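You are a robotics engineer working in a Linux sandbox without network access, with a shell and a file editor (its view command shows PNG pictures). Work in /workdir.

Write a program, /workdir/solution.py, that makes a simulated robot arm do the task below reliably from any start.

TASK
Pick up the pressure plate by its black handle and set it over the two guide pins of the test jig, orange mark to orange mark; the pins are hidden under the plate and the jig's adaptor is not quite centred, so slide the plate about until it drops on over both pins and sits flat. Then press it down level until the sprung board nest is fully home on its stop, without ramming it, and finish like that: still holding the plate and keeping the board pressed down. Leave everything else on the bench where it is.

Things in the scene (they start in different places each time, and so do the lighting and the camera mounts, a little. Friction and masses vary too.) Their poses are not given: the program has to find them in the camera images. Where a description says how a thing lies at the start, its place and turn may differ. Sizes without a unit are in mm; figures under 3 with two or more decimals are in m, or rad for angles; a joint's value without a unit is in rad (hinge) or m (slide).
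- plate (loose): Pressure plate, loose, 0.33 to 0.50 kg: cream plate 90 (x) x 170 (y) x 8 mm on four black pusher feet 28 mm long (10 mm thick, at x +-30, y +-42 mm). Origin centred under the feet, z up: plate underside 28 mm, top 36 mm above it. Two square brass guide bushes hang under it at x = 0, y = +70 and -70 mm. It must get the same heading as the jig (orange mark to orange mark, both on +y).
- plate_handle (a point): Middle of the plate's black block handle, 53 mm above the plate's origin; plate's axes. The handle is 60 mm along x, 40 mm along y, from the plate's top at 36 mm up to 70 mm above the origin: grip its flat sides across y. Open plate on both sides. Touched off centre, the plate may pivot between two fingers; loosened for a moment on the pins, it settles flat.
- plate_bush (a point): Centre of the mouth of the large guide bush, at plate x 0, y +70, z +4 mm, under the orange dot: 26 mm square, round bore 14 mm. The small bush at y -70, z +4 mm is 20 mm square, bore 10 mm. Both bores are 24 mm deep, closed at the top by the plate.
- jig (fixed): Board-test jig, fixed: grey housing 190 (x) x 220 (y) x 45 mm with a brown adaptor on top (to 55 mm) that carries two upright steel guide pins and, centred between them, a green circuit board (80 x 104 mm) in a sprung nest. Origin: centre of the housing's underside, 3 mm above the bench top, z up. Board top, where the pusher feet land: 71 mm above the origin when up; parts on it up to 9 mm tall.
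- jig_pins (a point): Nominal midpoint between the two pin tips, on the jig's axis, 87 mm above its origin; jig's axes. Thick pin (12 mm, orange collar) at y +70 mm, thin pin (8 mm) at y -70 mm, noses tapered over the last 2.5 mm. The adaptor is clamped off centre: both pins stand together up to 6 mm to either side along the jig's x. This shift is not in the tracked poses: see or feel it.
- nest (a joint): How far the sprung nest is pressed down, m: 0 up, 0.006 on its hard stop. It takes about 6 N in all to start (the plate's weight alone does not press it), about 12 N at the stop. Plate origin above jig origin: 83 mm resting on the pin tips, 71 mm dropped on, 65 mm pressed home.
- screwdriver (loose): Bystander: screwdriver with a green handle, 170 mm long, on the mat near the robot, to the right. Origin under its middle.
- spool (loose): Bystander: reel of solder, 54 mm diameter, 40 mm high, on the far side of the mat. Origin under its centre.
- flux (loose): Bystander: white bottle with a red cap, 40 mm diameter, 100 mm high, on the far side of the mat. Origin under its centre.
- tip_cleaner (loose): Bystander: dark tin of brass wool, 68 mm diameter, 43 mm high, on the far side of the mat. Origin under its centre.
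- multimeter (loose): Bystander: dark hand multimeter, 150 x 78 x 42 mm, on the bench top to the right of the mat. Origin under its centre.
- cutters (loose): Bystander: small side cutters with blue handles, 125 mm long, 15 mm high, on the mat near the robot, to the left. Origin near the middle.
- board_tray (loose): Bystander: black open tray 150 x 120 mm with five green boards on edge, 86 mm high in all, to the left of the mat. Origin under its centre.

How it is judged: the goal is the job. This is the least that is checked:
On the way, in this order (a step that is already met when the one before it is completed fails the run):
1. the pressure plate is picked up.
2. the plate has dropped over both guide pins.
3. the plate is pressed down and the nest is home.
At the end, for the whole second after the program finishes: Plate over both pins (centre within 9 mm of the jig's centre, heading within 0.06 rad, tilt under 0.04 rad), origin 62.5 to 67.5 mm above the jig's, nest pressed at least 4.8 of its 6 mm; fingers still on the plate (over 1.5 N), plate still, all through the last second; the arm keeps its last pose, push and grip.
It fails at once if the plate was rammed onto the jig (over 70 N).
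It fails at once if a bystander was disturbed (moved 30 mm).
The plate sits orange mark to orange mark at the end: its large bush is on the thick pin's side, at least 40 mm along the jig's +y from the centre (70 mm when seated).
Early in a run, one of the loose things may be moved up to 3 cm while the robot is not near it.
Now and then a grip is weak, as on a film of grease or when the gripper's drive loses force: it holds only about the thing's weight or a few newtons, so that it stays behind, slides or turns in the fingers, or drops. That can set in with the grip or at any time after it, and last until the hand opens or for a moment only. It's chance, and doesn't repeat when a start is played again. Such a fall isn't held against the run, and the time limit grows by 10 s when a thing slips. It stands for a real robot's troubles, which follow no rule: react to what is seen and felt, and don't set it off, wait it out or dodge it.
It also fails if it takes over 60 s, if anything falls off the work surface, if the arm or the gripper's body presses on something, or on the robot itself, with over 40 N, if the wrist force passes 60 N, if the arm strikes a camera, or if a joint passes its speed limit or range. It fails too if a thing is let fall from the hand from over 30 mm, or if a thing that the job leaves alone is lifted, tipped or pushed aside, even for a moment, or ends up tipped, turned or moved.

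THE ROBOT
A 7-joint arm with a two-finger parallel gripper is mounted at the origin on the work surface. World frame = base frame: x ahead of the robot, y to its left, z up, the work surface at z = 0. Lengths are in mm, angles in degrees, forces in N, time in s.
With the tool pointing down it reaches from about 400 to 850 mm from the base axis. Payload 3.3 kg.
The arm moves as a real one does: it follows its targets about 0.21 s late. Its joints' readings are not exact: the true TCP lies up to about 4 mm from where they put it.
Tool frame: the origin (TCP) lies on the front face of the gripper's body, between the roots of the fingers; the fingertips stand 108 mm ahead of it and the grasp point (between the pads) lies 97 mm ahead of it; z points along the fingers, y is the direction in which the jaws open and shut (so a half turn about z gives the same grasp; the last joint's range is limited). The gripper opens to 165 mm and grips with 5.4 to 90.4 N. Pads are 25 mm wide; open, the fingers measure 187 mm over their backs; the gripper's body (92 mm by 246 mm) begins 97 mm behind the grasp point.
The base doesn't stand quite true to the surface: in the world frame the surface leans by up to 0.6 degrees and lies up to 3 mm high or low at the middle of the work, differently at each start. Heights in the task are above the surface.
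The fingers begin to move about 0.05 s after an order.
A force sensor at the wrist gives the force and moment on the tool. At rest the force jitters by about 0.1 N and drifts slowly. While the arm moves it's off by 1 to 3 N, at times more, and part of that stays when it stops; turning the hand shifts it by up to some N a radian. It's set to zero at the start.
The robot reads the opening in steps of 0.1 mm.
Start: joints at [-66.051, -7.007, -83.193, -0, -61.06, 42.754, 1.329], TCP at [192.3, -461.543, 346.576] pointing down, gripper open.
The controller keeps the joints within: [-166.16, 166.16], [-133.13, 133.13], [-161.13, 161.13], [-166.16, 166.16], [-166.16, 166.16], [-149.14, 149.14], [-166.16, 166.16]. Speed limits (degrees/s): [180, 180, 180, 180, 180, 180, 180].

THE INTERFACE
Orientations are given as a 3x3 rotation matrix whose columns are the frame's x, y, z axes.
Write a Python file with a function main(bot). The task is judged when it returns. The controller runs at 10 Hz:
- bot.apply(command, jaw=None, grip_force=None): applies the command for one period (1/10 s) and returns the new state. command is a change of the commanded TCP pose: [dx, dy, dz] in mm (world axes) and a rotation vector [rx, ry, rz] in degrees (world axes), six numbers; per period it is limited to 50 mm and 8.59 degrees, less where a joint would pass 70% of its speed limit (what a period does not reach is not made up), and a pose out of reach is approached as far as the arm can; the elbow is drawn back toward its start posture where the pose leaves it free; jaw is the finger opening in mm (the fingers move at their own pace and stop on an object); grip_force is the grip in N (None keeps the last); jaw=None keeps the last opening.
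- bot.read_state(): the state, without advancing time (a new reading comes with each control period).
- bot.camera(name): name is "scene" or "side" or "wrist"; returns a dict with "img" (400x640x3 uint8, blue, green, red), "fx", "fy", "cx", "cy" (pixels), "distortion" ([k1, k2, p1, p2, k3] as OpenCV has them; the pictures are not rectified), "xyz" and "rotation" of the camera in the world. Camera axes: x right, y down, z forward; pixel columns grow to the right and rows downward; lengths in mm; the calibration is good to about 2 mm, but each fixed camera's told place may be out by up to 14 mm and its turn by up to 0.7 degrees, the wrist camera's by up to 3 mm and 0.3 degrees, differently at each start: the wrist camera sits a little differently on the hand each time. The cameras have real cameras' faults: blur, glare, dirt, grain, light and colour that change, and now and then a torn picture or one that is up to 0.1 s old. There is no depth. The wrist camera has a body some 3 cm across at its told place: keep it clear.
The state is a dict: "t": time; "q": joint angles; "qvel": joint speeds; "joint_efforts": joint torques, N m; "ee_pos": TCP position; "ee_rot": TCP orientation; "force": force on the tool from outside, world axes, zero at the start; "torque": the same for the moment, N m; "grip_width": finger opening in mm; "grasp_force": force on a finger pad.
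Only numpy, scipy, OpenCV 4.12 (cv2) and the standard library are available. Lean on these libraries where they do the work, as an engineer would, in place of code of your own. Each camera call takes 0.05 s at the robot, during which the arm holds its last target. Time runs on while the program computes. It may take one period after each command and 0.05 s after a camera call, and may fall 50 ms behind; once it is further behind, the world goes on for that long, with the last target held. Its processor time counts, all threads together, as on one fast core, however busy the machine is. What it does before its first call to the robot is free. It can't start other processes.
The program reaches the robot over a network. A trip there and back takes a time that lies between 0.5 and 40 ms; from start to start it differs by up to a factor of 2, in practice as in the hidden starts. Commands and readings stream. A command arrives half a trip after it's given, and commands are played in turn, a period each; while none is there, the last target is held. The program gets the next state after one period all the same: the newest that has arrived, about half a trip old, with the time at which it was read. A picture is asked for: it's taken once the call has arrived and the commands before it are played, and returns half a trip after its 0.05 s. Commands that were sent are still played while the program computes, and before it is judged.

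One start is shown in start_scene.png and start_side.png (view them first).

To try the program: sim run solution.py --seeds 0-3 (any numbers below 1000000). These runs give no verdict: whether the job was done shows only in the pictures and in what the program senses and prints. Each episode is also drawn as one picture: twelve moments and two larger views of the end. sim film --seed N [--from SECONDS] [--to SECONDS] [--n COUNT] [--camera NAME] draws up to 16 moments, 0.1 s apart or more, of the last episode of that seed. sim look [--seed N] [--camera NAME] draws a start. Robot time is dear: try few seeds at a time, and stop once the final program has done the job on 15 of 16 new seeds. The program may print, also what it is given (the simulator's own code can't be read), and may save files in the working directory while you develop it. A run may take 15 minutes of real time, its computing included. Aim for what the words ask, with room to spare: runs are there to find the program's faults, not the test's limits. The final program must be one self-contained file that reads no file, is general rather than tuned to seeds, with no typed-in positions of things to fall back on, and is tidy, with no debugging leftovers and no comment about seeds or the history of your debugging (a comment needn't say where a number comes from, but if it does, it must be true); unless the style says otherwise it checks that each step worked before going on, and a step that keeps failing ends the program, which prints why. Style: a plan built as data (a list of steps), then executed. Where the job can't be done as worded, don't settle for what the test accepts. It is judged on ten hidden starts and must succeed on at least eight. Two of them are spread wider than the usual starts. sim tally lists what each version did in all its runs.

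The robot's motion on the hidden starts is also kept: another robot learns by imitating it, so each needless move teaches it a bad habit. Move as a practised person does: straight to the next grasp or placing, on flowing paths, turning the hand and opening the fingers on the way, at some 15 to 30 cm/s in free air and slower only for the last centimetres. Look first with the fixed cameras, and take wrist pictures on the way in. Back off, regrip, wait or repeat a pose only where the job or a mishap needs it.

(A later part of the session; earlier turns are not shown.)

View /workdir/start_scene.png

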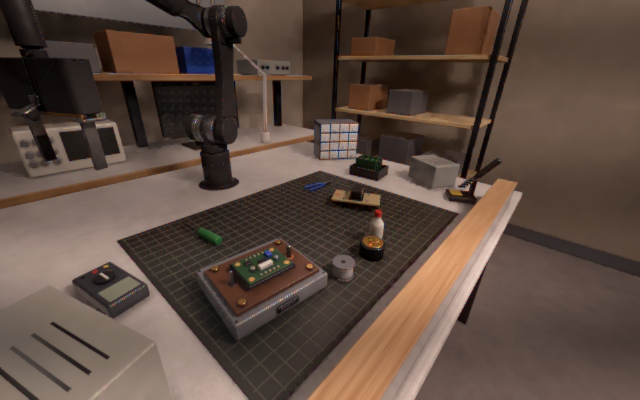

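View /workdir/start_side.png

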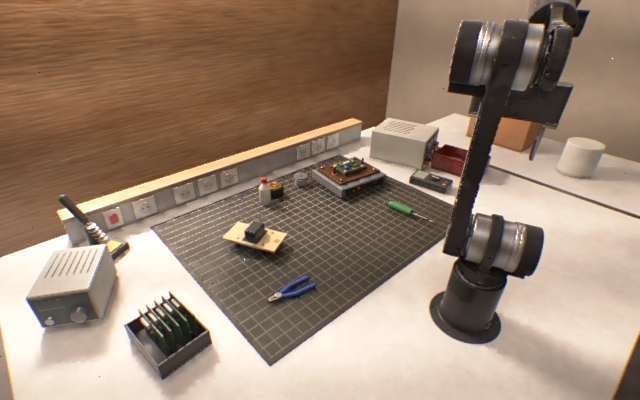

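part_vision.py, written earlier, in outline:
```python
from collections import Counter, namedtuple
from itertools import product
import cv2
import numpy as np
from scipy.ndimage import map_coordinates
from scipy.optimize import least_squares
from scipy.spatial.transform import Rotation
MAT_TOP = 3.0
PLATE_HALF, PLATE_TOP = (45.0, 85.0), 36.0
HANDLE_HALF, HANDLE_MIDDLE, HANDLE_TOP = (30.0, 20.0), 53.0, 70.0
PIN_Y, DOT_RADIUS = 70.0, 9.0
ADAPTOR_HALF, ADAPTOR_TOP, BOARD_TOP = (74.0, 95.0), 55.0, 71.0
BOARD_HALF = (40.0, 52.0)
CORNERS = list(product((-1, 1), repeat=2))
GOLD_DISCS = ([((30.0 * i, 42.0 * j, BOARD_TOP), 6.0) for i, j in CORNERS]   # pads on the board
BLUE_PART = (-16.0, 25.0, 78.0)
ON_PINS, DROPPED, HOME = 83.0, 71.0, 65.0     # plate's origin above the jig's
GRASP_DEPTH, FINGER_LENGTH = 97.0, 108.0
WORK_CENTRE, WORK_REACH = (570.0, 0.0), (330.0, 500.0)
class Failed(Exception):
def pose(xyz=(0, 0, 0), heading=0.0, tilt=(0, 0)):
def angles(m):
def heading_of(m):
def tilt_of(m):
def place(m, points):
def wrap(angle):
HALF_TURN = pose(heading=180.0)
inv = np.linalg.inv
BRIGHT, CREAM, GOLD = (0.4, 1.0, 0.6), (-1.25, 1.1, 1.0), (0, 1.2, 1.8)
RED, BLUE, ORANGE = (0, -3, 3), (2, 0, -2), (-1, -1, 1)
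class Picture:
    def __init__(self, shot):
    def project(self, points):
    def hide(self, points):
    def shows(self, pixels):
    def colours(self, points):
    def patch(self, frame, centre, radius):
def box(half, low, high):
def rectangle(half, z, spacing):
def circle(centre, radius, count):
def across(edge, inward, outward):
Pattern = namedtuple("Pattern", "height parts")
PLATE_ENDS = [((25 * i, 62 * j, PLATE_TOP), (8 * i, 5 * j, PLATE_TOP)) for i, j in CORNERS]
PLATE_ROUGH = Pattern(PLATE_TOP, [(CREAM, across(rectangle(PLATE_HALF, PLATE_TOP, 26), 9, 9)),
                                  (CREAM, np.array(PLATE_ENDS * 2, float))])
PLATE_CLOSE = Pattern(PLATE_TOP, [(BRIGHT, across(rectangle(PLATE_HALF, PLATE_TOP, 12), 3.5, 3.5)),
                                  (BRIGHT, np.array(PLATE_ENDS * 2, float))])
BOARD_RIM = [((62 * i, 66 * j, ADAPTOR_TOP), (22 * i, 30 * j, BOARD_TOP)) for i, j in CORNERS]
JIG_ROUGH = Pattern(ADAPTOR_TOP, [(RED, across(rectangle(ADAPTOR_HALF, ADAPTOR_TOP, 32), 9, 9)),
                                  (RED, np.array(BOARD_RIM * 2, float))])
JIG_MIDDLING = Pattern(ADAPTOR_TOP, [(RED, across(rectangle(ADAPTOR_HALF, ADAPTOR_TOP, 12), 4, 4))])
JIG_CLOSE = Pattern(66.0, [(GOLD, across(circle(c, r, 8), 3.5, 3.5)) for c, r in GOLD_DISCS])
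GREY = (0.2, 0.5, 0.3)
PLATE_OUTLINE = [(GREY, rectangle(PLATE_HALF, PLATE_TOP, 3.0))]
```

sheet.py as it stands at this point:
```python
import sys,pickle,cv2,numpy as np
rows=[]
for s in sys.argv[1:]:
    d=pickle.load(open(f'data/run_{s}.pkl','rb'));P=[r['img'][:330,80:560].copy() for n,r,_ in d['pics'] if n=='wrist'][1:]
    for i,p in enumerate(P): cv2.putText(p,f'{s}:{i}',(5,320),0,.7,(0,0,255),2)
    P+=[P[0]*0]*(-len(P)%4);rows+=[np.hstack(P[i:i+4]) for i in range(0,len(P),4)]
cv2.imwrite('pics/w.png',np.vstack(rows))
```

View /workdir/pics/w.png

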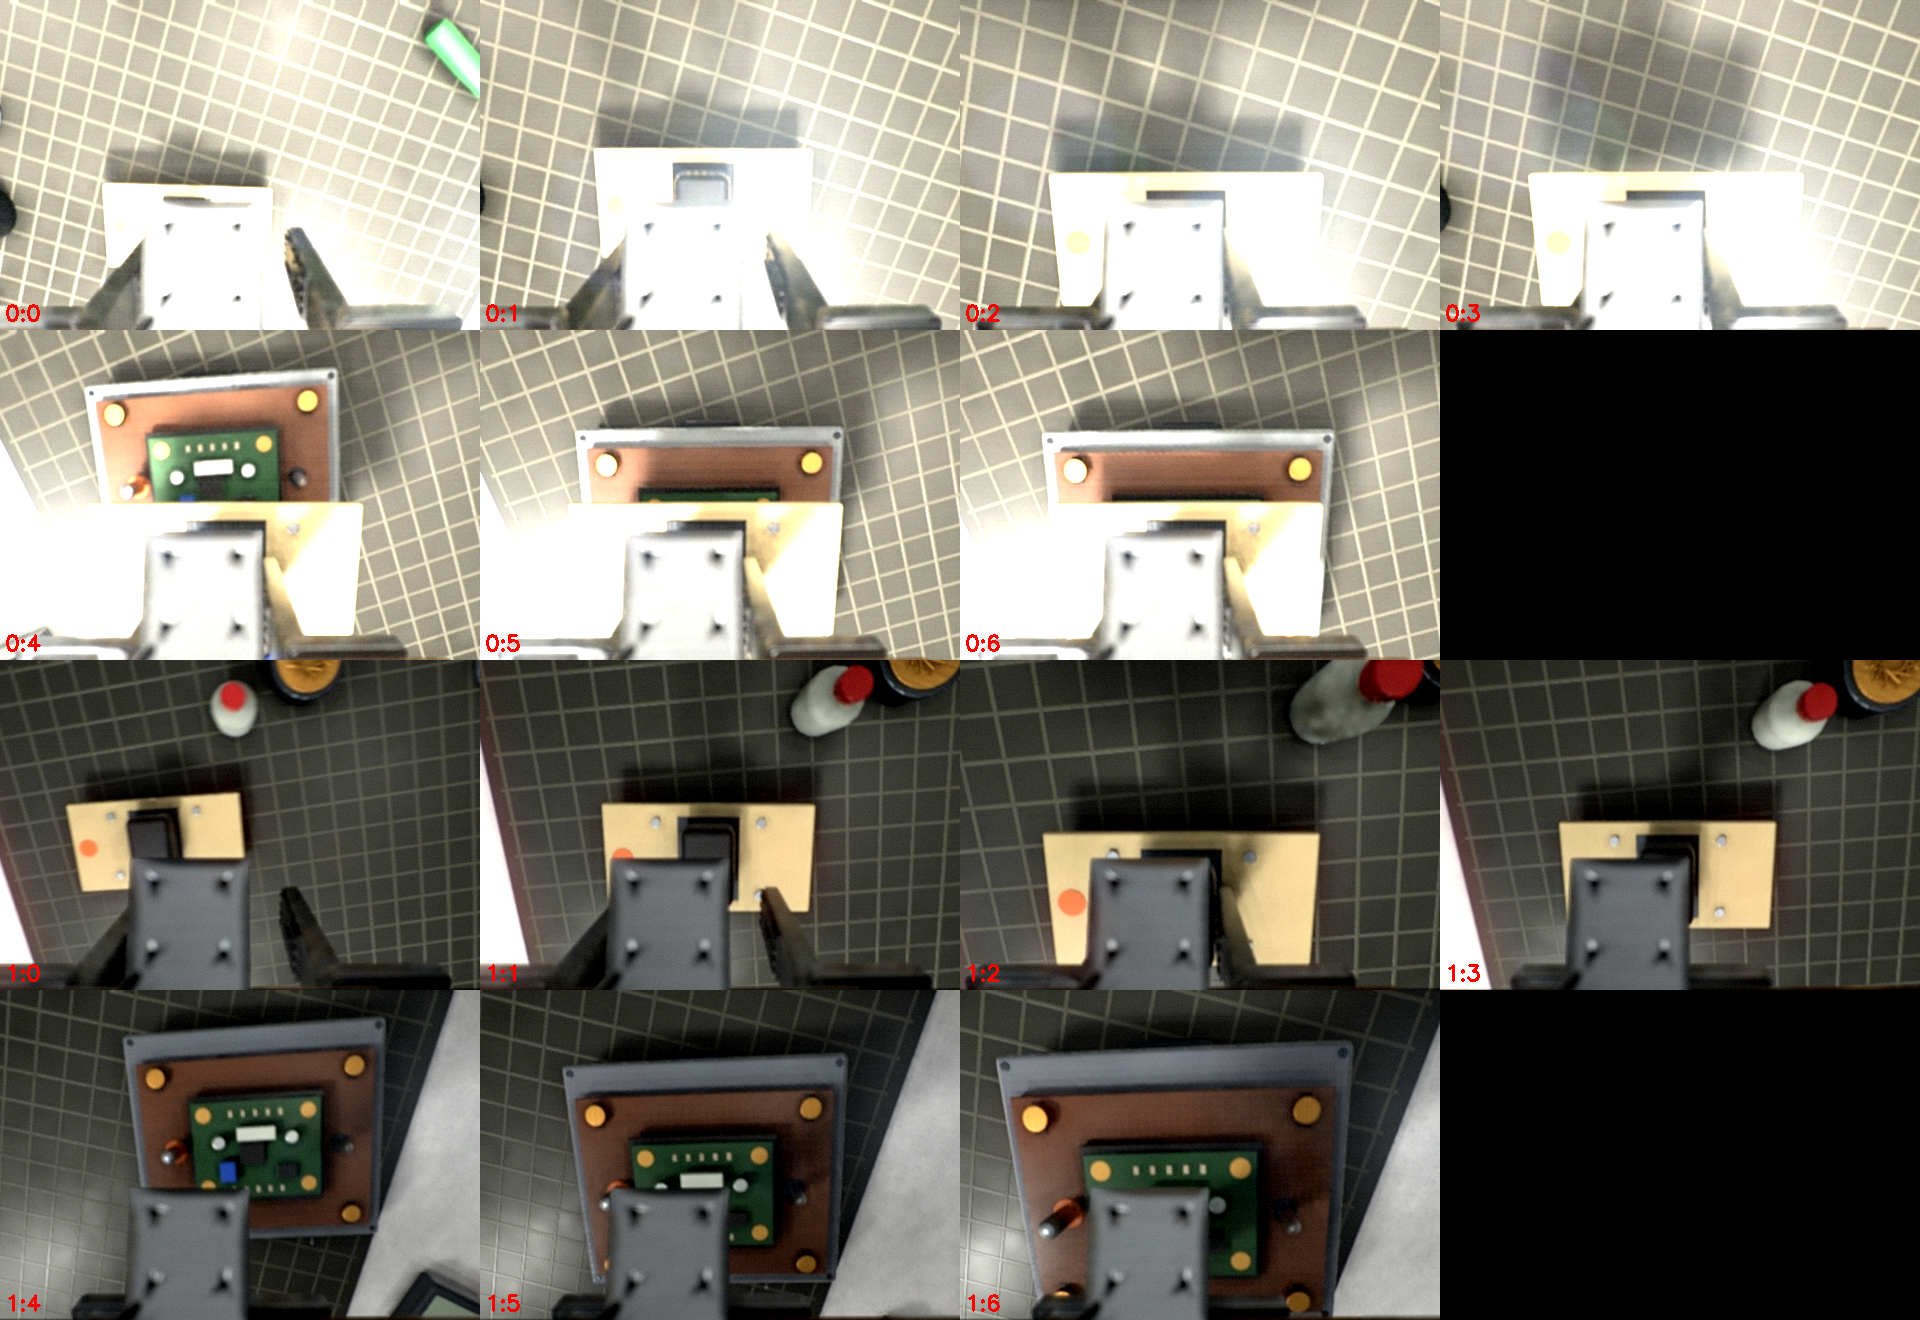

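```bash
cd /workdir; cat > lg.py <<'E'
import sys,pickle,numpy as np
np.set_printoptions(precision=2,suppress=True,linewidth=170)
d=pickle.load(open(f'data/run_{sys.argv[1]}.pkl','rb'));pk=[k for n,r,k in d['pics']];last=None
for i,(c,j,s) in enumerate(d['log']):
    v=0 if last is None else np.linalg.norm(s['ee_pos']-last['ee_pos'])/(s['t']-last['t']);last=s
    if float(sys.argv[2])<=s['t']<=float(sys.argv[3]): print('%.2f'%s['t'],'P' if i in pk else ' ',s['ee_pos'],'v%3d'%v,'q7 %.0f'%s['q'][6],j,'w %.1f g %.1f'%(s['grip_width'],s['grasp_force']),s['force'].round(1),s['torque'])
E
python3 lg.py 1 4.5 9; python3 lg.py 0 2.5 10; cat > t3.py <<'E'
from part_vision import *
exec(open('part_motion.py').read())
import pickle
np.set_printoptions(precision=2,suppress=True,linewidth=170)
for s,g in((0,pose((554.2,-45.2,9),-73.2)),(1,pose((653.8,250.7,1),-4.5))):
    d=pickle.load(open(f'data/run_{s}.pkl','rb'));W=[r for n,r,k in d['pics'] if n=='wrist']
    for k in(2,3):
        p=Picture(W[k]);p.clear[190:,200:355]=0;p.clear[315:]=0;p.clear[225:,340:390]=0
        F=fit_outline(p,PLATE_OUTLINE,g,(8,4,2),.3);e,r,x=fit_outline.dbg;print(x)
        G=fit_outline(p,[PLATE_DOT],F.pose,(4,),.01) ;print(' dot',(inv(F.pose)@G.pose@[0,70,36,1]),G.support,fit_outline.dbg[2][6])
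        if G.support:
            e2=fit_outline.dbg[0];c=cv2.fitEllipse(e2.astype('f4'));print('  ',np.array(c[0])-p.project(place(F.pose,[0,70,36])),c[1],np.ptp(p.project(place(F.pose,PLATE_DOT[1][:,0])),axis=0))
        print(r)
E
python3 t3.py
```

```text
4.57   [636.47 253.47 243.98] v179 q7 27 72 w 72.0 g 0.0 [1.2 0.4 0.6] [ 0.02  0.02 -0.01]
4.67   [642.37 252.37 226.91] v180 q7 27 72 w 72.0 g 0.0 [ 1.3 -0.2 -1.3] [ 0.01 -0.   -0.01]
4.85 P [650.4  250.06 205.15] v127 q7 27 72 w 72.0 g 0.0 [ 1.   0.7 -0.5] [-0.01 -0.01 -0.01]
4.95   [652.75 248.62 200.58] v 53 q7 27 72 w 72.0 g 0.0 [-0.1  0.  -0.5] [ 0.01  0.   -0.02]
5.05   [653.73 248.54 197.94] v 28 q7 27 72 w 72.0 g 0.0 [-0.2  0.4  0.1] [-0.01  0.01 -0.01]
5.15   [654.07 249.42 195.5 ] v 26 q7 27 72 w 72.0 g 0.0 [0.4 0.4 0.8] [ 0.    0.02 -0.01]
5.25   [653.96 250.35 191.53] v 40 q7 27 72 w 72.0 g 0.0 [ 0.2  1.1 -0.5] [-0.    0.03 -0.02]
5.35   [653.64 251.23 185.78] v 58 q7 26 72 w 72.0 g 0.0 [-0.2  0.3  0.5] [ 0.07  0.05 -0.01]
5.45   [653.65 251.   178.98] v 68 q7 26 72 w 72.0 g 0.0 [ 0.5  0.5 -0.1] [-0.01  0.02 -0.01]
5.55   [653.59 251.13 171.87] v 71 q7 26 72 w 72.0 g 0.0 [1.  0.3 0.5] [-0.    0.02 -0.01]
5.65   [653.55 251.15 164.98] v 68 q7 26 72 w 72.0 g 0.0 [ 0.9  0.5 -0.8] [-0.02  0.   -0.01]
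5.75   [653.54 251.02 159.26] v 57 q7 26 72 w 72.0 g 0.0 [ 0.4  1.6 -0.5] [0.02 0.03 0.  ]
5.85   [653.64 250.74 155.57] v 36 q7 26 72 w 72.0 g 0.0 [ 0.1  0.6 -0.4] [ 0.01  0.02 -0.01]
5.95   [653.84 250.51 153.83] v 17 q7 26 0 w 70.0 g 0.0 [-0.2  0.8 -0.3] [ 0.01  0.02 -0.03]
6.05   [654.01 250.37 153.18] v  6 q7 26 0 w 49.6 g 0.0 [0.2 0.5 0.3] [-0.    0.02 -0.02]
6.15   [654.16 250.14 153.07] v  2 q7 27 0 w 39.8 g 60.0 [-0.1  0.9  1.6] [-0.18  0.07 -0.01]
6.25   [654.15 250.16 153.08] v  0 q7 27 0 w 39.8 g 60.0 [-0.4  0.6  1.7] [-0.3   0.15 -0.06]
6.35   [654.19 250.19 153.03] v  0 q7 27 0 w 39.9 g 29.0 [-1.   0.1  2. ] [-0.11  0.22 -0.05]
6.45   [654.29 250.19 152.97] v  1 q7 27 0 w 39.9 g 27.7 [-0.9  0.2  2.1] [-0.11  0.22 -0.05]
6.55   [654.42 250.17 152.86] v  1 q7 27 0 w 39.9 g 27.7 [-0.7  0.4  2.3] [-0.1   0.19 -0.07]
6.65   [654.51 250.15 152.74] v  1 q7 27 0 w 39.9 g 27.7 [-0.5  0.2  2.3] [-0.11  0.16 -0.05]
6.83 P [654.55 250.14 152.62] v  0 q7 26 0 w 39.9 g 27.7 [0.3 0.6 2.2] [-0.03 -0.02 -0.09]
6.93   [654.5  250.12 152.54] v  0 q7 26 0 w 39.9 g 27.7 [0.2 0.9 2.3] [ 0.01 -0.03 -0.09]
7.03   [653.28 249.75 154.12] v 20 q7 26 0 w 39.9 g 27.7 [ 0.4  0.7 -4.2] [ 0.12 -0.03 -0.04]
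7.13   [651.97 249.56 164.97] v109 q7 26 0 w 39.9 g 27.7 [-0.6  2.3 -3.2] [ 0.08  0.02 -0.02]
7.23   [652.72 249.62 185.17] v202 q7 26 0 w 26.2 g 0.0 [-0.2 -0.5 -2.4] [-0.01  0.04 -0.01]
7.33   [654.65 250.44 209.77] v246 q7 26 0 w 3.2 g 0.0 [-0.3 -0.   0.8] [ 0.01 -0.01 -0.01]
7.52 P [655.14 250.73 247.05] v203 q7 26 0 w 0.5 g 0.0 [0.2 0.5 1.6] [ 0.01  0.   -0.01]
7.62   [654.36 250.41 257.89] v108 q7 26 0 w 0.5 g 0.0 [-0.5  0.1 -0.5] [-0.01  0.03 -0.  ]
7.72   [654.26 249.58 266.18] v 83 q7 26 0 w 0.5 g 0.0 [0.2 1.6 1. ] [ 0.1   0.04 -0.01]
7.82   [655.43 243.47 270.72] v 77 q7 25 0 w 0.5 g 0.0 [-1.1  2.4  1.9] [ 0.14  0.05 -0.02]
7.92   [658.73 229.68 273.75] v144 q7 24 0 w 0.5 g 0.0 [-1.1  1.3  1.4] [ 0.12  0.03 -0.01]
8.02   [663.46 208.54 275.34] v217 q7 21 0 w 0.5 g 0.0 [-0.4  2.9  1.6] [ 0.07  0.01 -0.01]
8.12   [667.04 182.66 275.4 ] v261 q7 18 0 w 0.5 g 0.0 [1.  1.8 0.2] [ 0.02  0.01 -0.  ]
8.22   [669.29 154.82 275.1 ] v279 q7 15 0 w 0.5 g 0.0 [ 0.8  2.  -1.6] [-0.01 -0.   -0.01]
8.32   [670.29 126.37 274.75] v284 q7 12 0 w 0.5 g 0.0 [-0.7  0.5  0.2] [-0.02  0.   -0.01]
8.42   [670.43  97.9  274.37] v284 q7 9 0 w 0.5 g 0.0 [0.9 0.7 1.8] [-0.02 -0.02 -0.02]
8.52   [669.57  69.52 273.98] v283 q7 6 0 w 0.5 g 0.0 [-0.5  1.1 -0.1] [-0.02 -0.01 -0.02]
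8.62   [667.48  41.23 273.58] v283 q7 2 0 w 0.5 g 0.0 [ 1.   2.1 -1.5] [-0.02 -0.01 -0.02]
8.72   [664.25  13.06 273.17] v283 q7 -1 0 w 0.5 g 0.0 [ 0.2  0.4 -0.8] [-0.03 -0.   -0.02]
8.82   [660.01 -14.98 272.75] v283 q7 -4 0 w 0.5 g 0.0 [ 0.9 -0.3 -0.3] [-0.03 -0.01 -0.01]
8.92   [654.92 -42.93 272.34] v284 q7 -7 0 w 0.5 g 0.0 [-1.5  1.3 -0.8] [-0.04 -0.01 -0.02]
2.66 P [529.02 -58.31 290.62] v236 q7 67 72 w 72.0 g 0.0 [ 0.3  0.7 -0.3] [0.09 0.01 0.01]
2.76   [530.99 -44.24 289.05] v143 q7 69 72 w 72.0 g 0.0 [ 1.1  2.  -0.8] [0.1 0.  0. ]
2.86   [532.04 -34.46 286.36] v101 q7 70 72 w 72.0 g 0.0 [0.1 0.5 0.6] [ 0.1  -0.    0.01]
2.96   [532.52 -30.14 281.16] v 67 q7 70 72 w 72.0 g 0.0 [-1.2  0.8  1.3] [ 0.08  0.1  -0.  ]
3.06   [535.56 -29.89 271.64] v100 q7 71 72 w 72.0 g 0.0 [ 0.2 -0.1  1.8] [-0.02  0.01  0.  ]
3.16   [539.47 -31.19 257.78] v144 q7 71 72 w 72.0 g 0.0 [-0.6  0.2 -0.1] [ 0.04  0.02 -0.01]
3.26   [543.87 -34.08 241.4 ] v172 q7 71 72 w 72.0 g 0.0 [0.8 0.3 0.3] [ 0.04  0.   -0.01]
3.36   [548.24 -37.49 224.84] v174 q7 70 72 w 72.0 g 0.0 [-0.  -1.2 -1. ] [0.01 0.   0.01]
3.54 P [554.42 -42.54 203.6 ] v123 q7 70 72 w 72.0 g 0.0 [ 0.5 -0.2 -1.9] [ 0.01  0.01 -0.01]
3.64   [555.52 -44.22 198.84] v 51 q7 70 72 w 72.0 g 0.0 [-0.4 -0.3 -1.2] [ 0.   -0.    0.01]
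3.74   [556.19 -45.12 196.1 ] v 29 q7 70 72 w 72.0 g 0.0 [-0.1 -0.2 -0.2] [0.01 0.   0.  ]
3.84   [556.44 -45.22 193.6 ] v 25 q7 70 72 w 72.0 g 0.0 [0.3 0.  0.5] [ 0.01  0.01 -0.  ]
3.94   [556.32 -44.8  189.74] v 38 q7 70 72 w 72.0 g 0.0 [-0.4  0.4 -0.3] [ 0.01  0.   -0.02]
4.04   [555.92 -43.92 184.24] v 55 q7 70 72 w 72.0 g 0.0 [-0.1 -0.   0.7] [ 0.02  0.02 -0.  ]
4.14   [555.31 -43.96 177.8 ] v 64 q7 70 72 w 72.0 g 0.0 [ 0.1 -1.2 -0.3] [-0. -0. -0.]
4.24   [554.62 -44.54 171.3 ] v 65 q7 70 72 w 72.0 g 0.0 [ 0.3 -0.5  0.3] [0.   0.   0.01]
4.34   [553.97 -45.16 165.86] v 55 q7 70 72 w 72.0 g 0.0 [-0.5 -0.2 -0.9] [ 0.02  0.   -0.01]
4.44   [553.44 -45.61 162.33] v 35 q7 70 72 w 72.0 g 0.0 [ 0.1 -0.  -0.4] [ 0.02  0.01 -0.  ]
4.54   [553.12 -45.88 160.6 ] v 17 q7 70 0 w 70.0 g 0.0 [ 0.2  0.3 -0.2] [0.02 0.02 0.01]
4.64   [553.1  -46.02 159.93] v  6 q7 70 0 w 49.6 g 0.0 [ 0.1  0.  -0. ] [ 0.02  0.01 -0.01]
4.74   [554.32 -46.09 159.81] v 12 q7 70 0 w 39.8 g 60.0 [0.2 0.3 1. ] [ 0.02  0.03 -0.  ]
4.84   [554.32 -46.09 159.81] v  0 q7 70 0 w 39.8 g 60.0 [0.2 0.6 1.8] [ 0.11  0.02 -0.01]
4.94   [554.31 -46.09 159.8 ] v  0 q7 70 0 w 39.8 g 60.0 [0.2 0.5 2.5] [ 0.1   0.02 -0.01]
5.04   [554.31 -46.09 159.8 ] v  0 q7 70 0 w 39.8 g 60.0 [0.1 0.4 3. ] [ 0.09  0.03 -0.01]
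5.14   [554.31 -46.09 159.79] v  0 q7 70 0 w 39.8 g 60.0 [0.1 0.5 3.6] [ 0.11  0.03 -0.04]
5.24   [554.31 -46.09 159.79] v  0 q7 70 0 w 39.8 g 60.0 [0.2 0.5 4.3] [ 0.11  0.02 -0.07]
5.42 P [554.3  -46.09 159.79] v  0 q7 70 0 w 39.8 g 60.0 [0.8 0.5 4.4] [ 0.09 -0.11 -0.1 ]
5.53   [554.19 -46.09 159.79] v  1 q7 70 0 w 39.8 g 60.0 [ 2.3 -0.1  3.4] [ 0.03 -0.59 -0.01]
5.62   [551.16 -45.9  161.06] v 32 q7 70 0 w 39.8 g 60.0 [-0.6  0.3 -7.6] [ 0.04 -0.    0.01]
5.72   [548.4  -45.75 171.61] v109 q7 70 0 w 39.8 g 60.0 [-0.7 -0.8 -6.5] [ 0.04  0.19 -0.01]
5.83   [552.03 -45.97 191.87] v205 q7 70 0 w 39.8 g 60.0 [ 0.5 -1.1 -5.1] [ 0.03 -0.   -0.  ]
5.92   [554.75 -46.15 215.72] v239 q7 70 0 w 39.8 g 60.0 [ 1.5  0.  -2.5] [ 0.04 -0.08 -0.  ]
6.11 P [554.63 -46.15 252.27] v199 q7 70 0 w 39.8 g 60.0 [ 0.3  0.4 -3.2] [ 0.02 -0.01  0.  ]
6.21   [553.97 -46.11 263.7 ] v114 q7 70 0 w 39.8 g 60.0 [-0.7 -0.5 -4.1] [ 0.03  0.01 -0.01]
6.31   [553.15 -45.86 272.5 ] v 88 q7 70 0 w 39.8 g 60.0 [-1.5 -0.6 -4. ] [ 0.02  0.11 -0.02]
6.41   [553.54 -43.28 277.3 ] v 54 q7 69 0 w 39.8 g 60.0 [-0.5 -4.5 -4.3] [-0.61  0.04 -0.  ]
6.51   [554.63 -28.72 279.05] v147 q7 68 0 w 39.8 g 60.0 [-2.3 -1.2 -5.3] [-0.04  0.01  0.  ]
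6.61   [555.39  -8.68 279.58] v200 q7 67 0 w 39.8 g 60.0 [-0.7 -1.2 -4.9] [-0.09 -0.    0.  ]
6.71   [555.46  14.67 280.24] v233 q7 65 0 w 39.8 g 60.0 [ 1.9 -0.5 -3.3] [-0.04  0.02 -0.01]
6.81   [554.77  39.6  281.01] v249 q7 63 0 w 39.8 g 60.0 [ 0.6 -1.5 -4.8] [-0.02  0.    0.  ]
6.91   [552.87  65.12 281.06] v255 q7 61 0 w 39.8 g 60.0 [-1.1  0.7 -3.5] [-0.02  0.    0.  ]
7.01   [549.33  90.89 280.58] v260 q7 59 0 w 39.8 g 60.0 [-0.3 -0.3 -3.9] [-0.03  0.01 -0.01]
7.11   [544.15 116.78 280.06] v264 q7 56 0 w 39.8 g 60.0 [-0.3  0.9 -3.8] [-0.02  0.02  0.01]
7.21   [537.35 142.69 279.55] v267 q7 54 0 w 39.8 g 60.0 [-0.9  0.3 -4.2] [-0.05  0.08  0.  ]
7.31   [530.17 167.93 279.03] v262 q7 52 0 w 39.8 g 60.0 [ 0.2  0.5 -4.5] [-0.04  0.03 -0.01]
7.41   [521.95 192.34 278.56] v257 q7 50 0 w 39.8 g 60.0 [-1.   1.8 -4.2] [-0.    0.07 -0.01]
7.51   [512.94 215.4  278.08] v247 q7 48 0 w 39.8 g 60.0 [-1.2  1.3 -5.3] [0.08 0.12 0.02]
7.61   [504.64 234.26 277.68] v206 q7 46 0 w 39.8 g 60.0 [-1.4  1.4 -5.8] [0.13 0.18 0.01]
7.78 P [496.79 251.24 276.62] v107 q7 45 0 w 39.8 g 60.0 [-0.8  1.6 -5. ] [0.06 0.18 0.01]
7.88   [495.89 253.6  276.12] v 25 q7 45 0 w 39.8 g 60.0 [-1.   0.6 -4.7] [-0.01  0.17  0.01]
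7.98   [497.11 253.69 275.21] v 15 q7 44 0 w 39.8 g 60.0 [-1.7  0.1 -4. ] [ 0.    0.14 -0.  ]
8.08   [501.06 252.61 272.  ] v 52 q7 44 0 w 39.8 g 60.0 [-1.6  0.7 -4.7] [-0.03  0.23  0.  ]
8.18   [508.76 250.54 269.22] v 84 q7 44 0 w 39.8 g 60.0 [-1.3  0.9 -4.6] [-0.03  0.14  0.  ]
8.28   [517.67 247.65 265.96] v 99 q7 43 0 w 39.8 g 60.0 [-0.3  0.2 -5. ] [-0.06  0.11  0.01]
8.38   [526.9  244.6  262.32] v103 q7 42 0 w 39.8 g 60.0 [-1.2 -0.4 -4. ] [-0.05  0.09 -0.01]
8.48   [535.88 241.41 258.71] v101 q7 42 0 w 39.8 g 60.0 [-0.7 -0.4 -4.2] [-0.06  0.03  0.  ]
8.58   [543.47 238.19 255.67] v 87 q7 41 0 w 39.8 g 60.0 [-0.2  0.1 -5.8] [-0.05  0.01 -0.02]
8.68   [548.93 234.77 253.7 ] v 67 q7 41 0 w 39.8 g 60.0 [ 0.8 -2.7 -5.6] [-0.35 -0.12 -0.02]
8.78   [550.95 234.6  252.79] v 22 q7 41 0 w 39.8 g 60.0 [ 0.2  0.1 -5. ] [-0.05  0.04 -0.01]
8.88   [551.76 234.79 252.53] v  8 q7 41 0 w 39.8 g 60.0 [-0.7  0.1 -5. ] [-0.05  0.05 -0.  ]
9.06 P [551.89 235.71 252.44] v  5 q7 41 0 w 39.8 g 60.0 [-1.2 -0.4 -4.7] [-0.08  0.08 -0.01]
9.16   [551.57 236.65 252.39] v  9 q7 41 0 w 39.8 g 60.0 [-0.5 -0.1 -4.7] [-0.06  0.06  0.  ]
9.26   [551.48 236.91 252.32] v  2 q7 40 0 w 39.8 g 60.0 [-0.8 -0.2 -4.5] [-0.05  0.08 -0.  ]
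9.36   [551.83 236.48 251.97] v  6 q7 40 0 w 39.8 g 60.0 [-0.6  0.2 -4.5] [-0.03  0.06 -0.01]
9.46   [552.75 235.91 251.01] v 14 q7 40 0 w 39.8 g 60.0 [-1.  -0.4 -4.5] [-0.07  0.09 -0.  ]
9.56   [554.09 235.5  249.28] v 22 q7 40 0 w 39.8 g 60.0 [-0.1 -0.  -4.7] [-0.04  0.02 -0.02]
9.66   [554.06 234.84 246.71] v 26 q7 40 0 w 39.8 g 60.0 [-0.4 -0.7 -4.5] [-0.08  0.07  0.  ]
9.76   [553.87 234.55 244.65] v 20 q7 40 0 w 39.8 g 60.0 [-0.4 -0.2 -4.8] [-0.07  0.06  0.  ]
9.86   [553.98 234.43 243.27] v 13 q7 40 0 w 39.8 g 60.0 [-0.3 -0.7 -3.6] [-0.29 -0.11  0.05]
9.96   [554.64 234.14 242.19] v 12 q7 40 0 w 39.8 g 60.0 [-0.6 -0.3 -4.8] [-0.11 -0.03 -0.  ]
[554.25 -45.32   9.22 -73.22   0.    -0.01  -0.06]
 dot [ 0. 70. 36.  1.] 0 -0.06127382876969496
[-0.66 -0.13 -0.03  0.46  0.13 -0.02  0.06 -0.04 -0.   -0.02 -0.06 -0.04  0.05 -0.17 -0.22 -0.24 -0.28 -0.24 -0.06  0.03  0.06  0.07  0.02 -0.05 -0.06  0.04  0.09  0.13
  0.   -0.13 -0.03 -0.05 -0.08  0.02  0.1   0.   -0.07 -0.15 -0.02  0.01  0.05  0.12  0.15  0.18  0.12  0.1   0.01  0.01 -0.02 -0.02  0.01  0.01  0.03 -0.01 -0.05 -0.13
  0.59  0.52  0.01 -0.07  0.01  0.26  0.15 -0.16  0.25  0.07 -0.1  -0.3  -0.28 -0.14  0.23  0.15  0.    0.14  0.17 -0.13 -0.08  0.09 -0.02 -0.16 -0.01 -0.03 -0.16]
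[553.03 -45.9    7.63 -73.17   0.1   -0.01   0.07]
 dot [-0. 70. 36.  1.] 0 0.06865354537612683
[ 2.13  2.04  2.24 -0.12 -0.2   0.08 -0.16 -0.04 -0.07 -0.06 -0.01  0.01 -0.   -0.02 -0.03  0.1   0.07  0.02  0.1   0.05  0.16  0.1   0.14  0.16  0.14  0.19  0.28  0.18
 -0.06 -0.1   0.04  0.07  0.11  0.01  0.15  0.03  0.16  0.01 -0.06 -0.02  0.   -0.02 -0.11 -0.03 -0.04 -0.1  -0.06 -0.08 -0.07 -0.05 -0.16 -0.05 -0.05 -0.09 -0.07 -0.1
  0.02 -0.   -0.    0.21 -0.02 -0.09  0.27  0.03 -0.15  0.08 -0.13 -0.16 -0.05  1.12  0.3   0.32  0.24  0.09  0.3   0.11  0.28  0.08  0.3  -0.08 -0.05  0.01 -0.15  0.02
 -0.26 -0.02 -0.13  0.01 -0.33 -0.07 -0.19 -0.09 -0.23 -0.19 -0.27]
[653.65 250.75   0.73  -4.6   -0.03   0.06   0.13]
 dot [ 0. 70. 36.  1.] 0 0.12832403075544807
[ 1.26  1.18  1.18  0.18 -0.14 -0.09  0.12  0.02 -0.13 -0.01 -0.12 -0.16 -0.24 -0.39 -0.53 -0.3  -0.31 -0.24 -0.1   0.25  0.28  0.42  0.72  0.54  0.7   0.73  0.71  0.88
  1.    1.23  1.21  1.22  1.07  1.07  0.68  0.59  0.2   0.29  0.1  -0.16  0.05 -0.07 -0.15 -0.25 -0.11 -0.21 -0.12  0.02  0.1   0.1  -0.03  0.12  0.19  0.11 -0.2  -0.27
 -0.49 -0.59  0.29  0.29  0.14  0.12  0.13  0.19  0.16  0.05  0.    0.04  0.13 -0.02 -0.03 -0.05 -0.14 -0.24 -0.2  -0.17 -0.12  0.01 -0.19 -0.08 -0.01 -0.03 -0.29 -0.06
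 -0.11  0.05  0.02 -0.02  0.14  0.05 -0.17  0.04  0.07 -0.09 -0.28 -0.19]
[654.44 251.86   1.04  -4.4   -0.03   0.14   0.15]
 dot [ 0.63 69.04 39.97  1.  ] 20 0.019794212101803484
   [-0.84  1.07] (26.4694766998291, 28.832401275634766) [27.82 26.38]
[ 0.28  0.05  0.12  0.05  0.03  0.12  0.13 -0.02 -0.1  -0.03  0.03 -2.23 -2.14 -2.11 -2.08 -2.07 -1.94 -2.02 -1.82 -2.1  -2.04 -2.06 -2.01  0.18  0.19  0.16  0.27  0.1
  0.16  0.16  0.29  0.28  0.21  0.33  0.24  0.26  0.4   0.34  0.36  0.25  0.28  0.25  0.4   0.14  0.21 -0.5  -0.27 -0.36 -0.16 -0.43 -0.07 -0.2  -0.67 -0.35 -0.72 -0.09
 -0.06 -1.71 -1.44 -1.83 -1.78 -1.7   0.28  0.08  0.23  0.2  -0.07  0.1   0.13  0.02 -0.05 -0.11 -0.14 -0.15 -0.06 -0.08 -0.14 -0.02 -0.06  0.02 -0.04 -0.01  0.29  0.05
 -0.16  0.05 -0.1  -0.13 -0.17  0.17  0.21  0.21  0.22  0.22  0.13  0.04  0.14 -0.08  0.17 -0.05  0.18  0.01  0.03 -0.05 -0.01 -0.02 -0.24 -0.15 -0.1  -0.15 -0.14 -0.15
 -0.2  -0.19 -0.16 -0.24]
```

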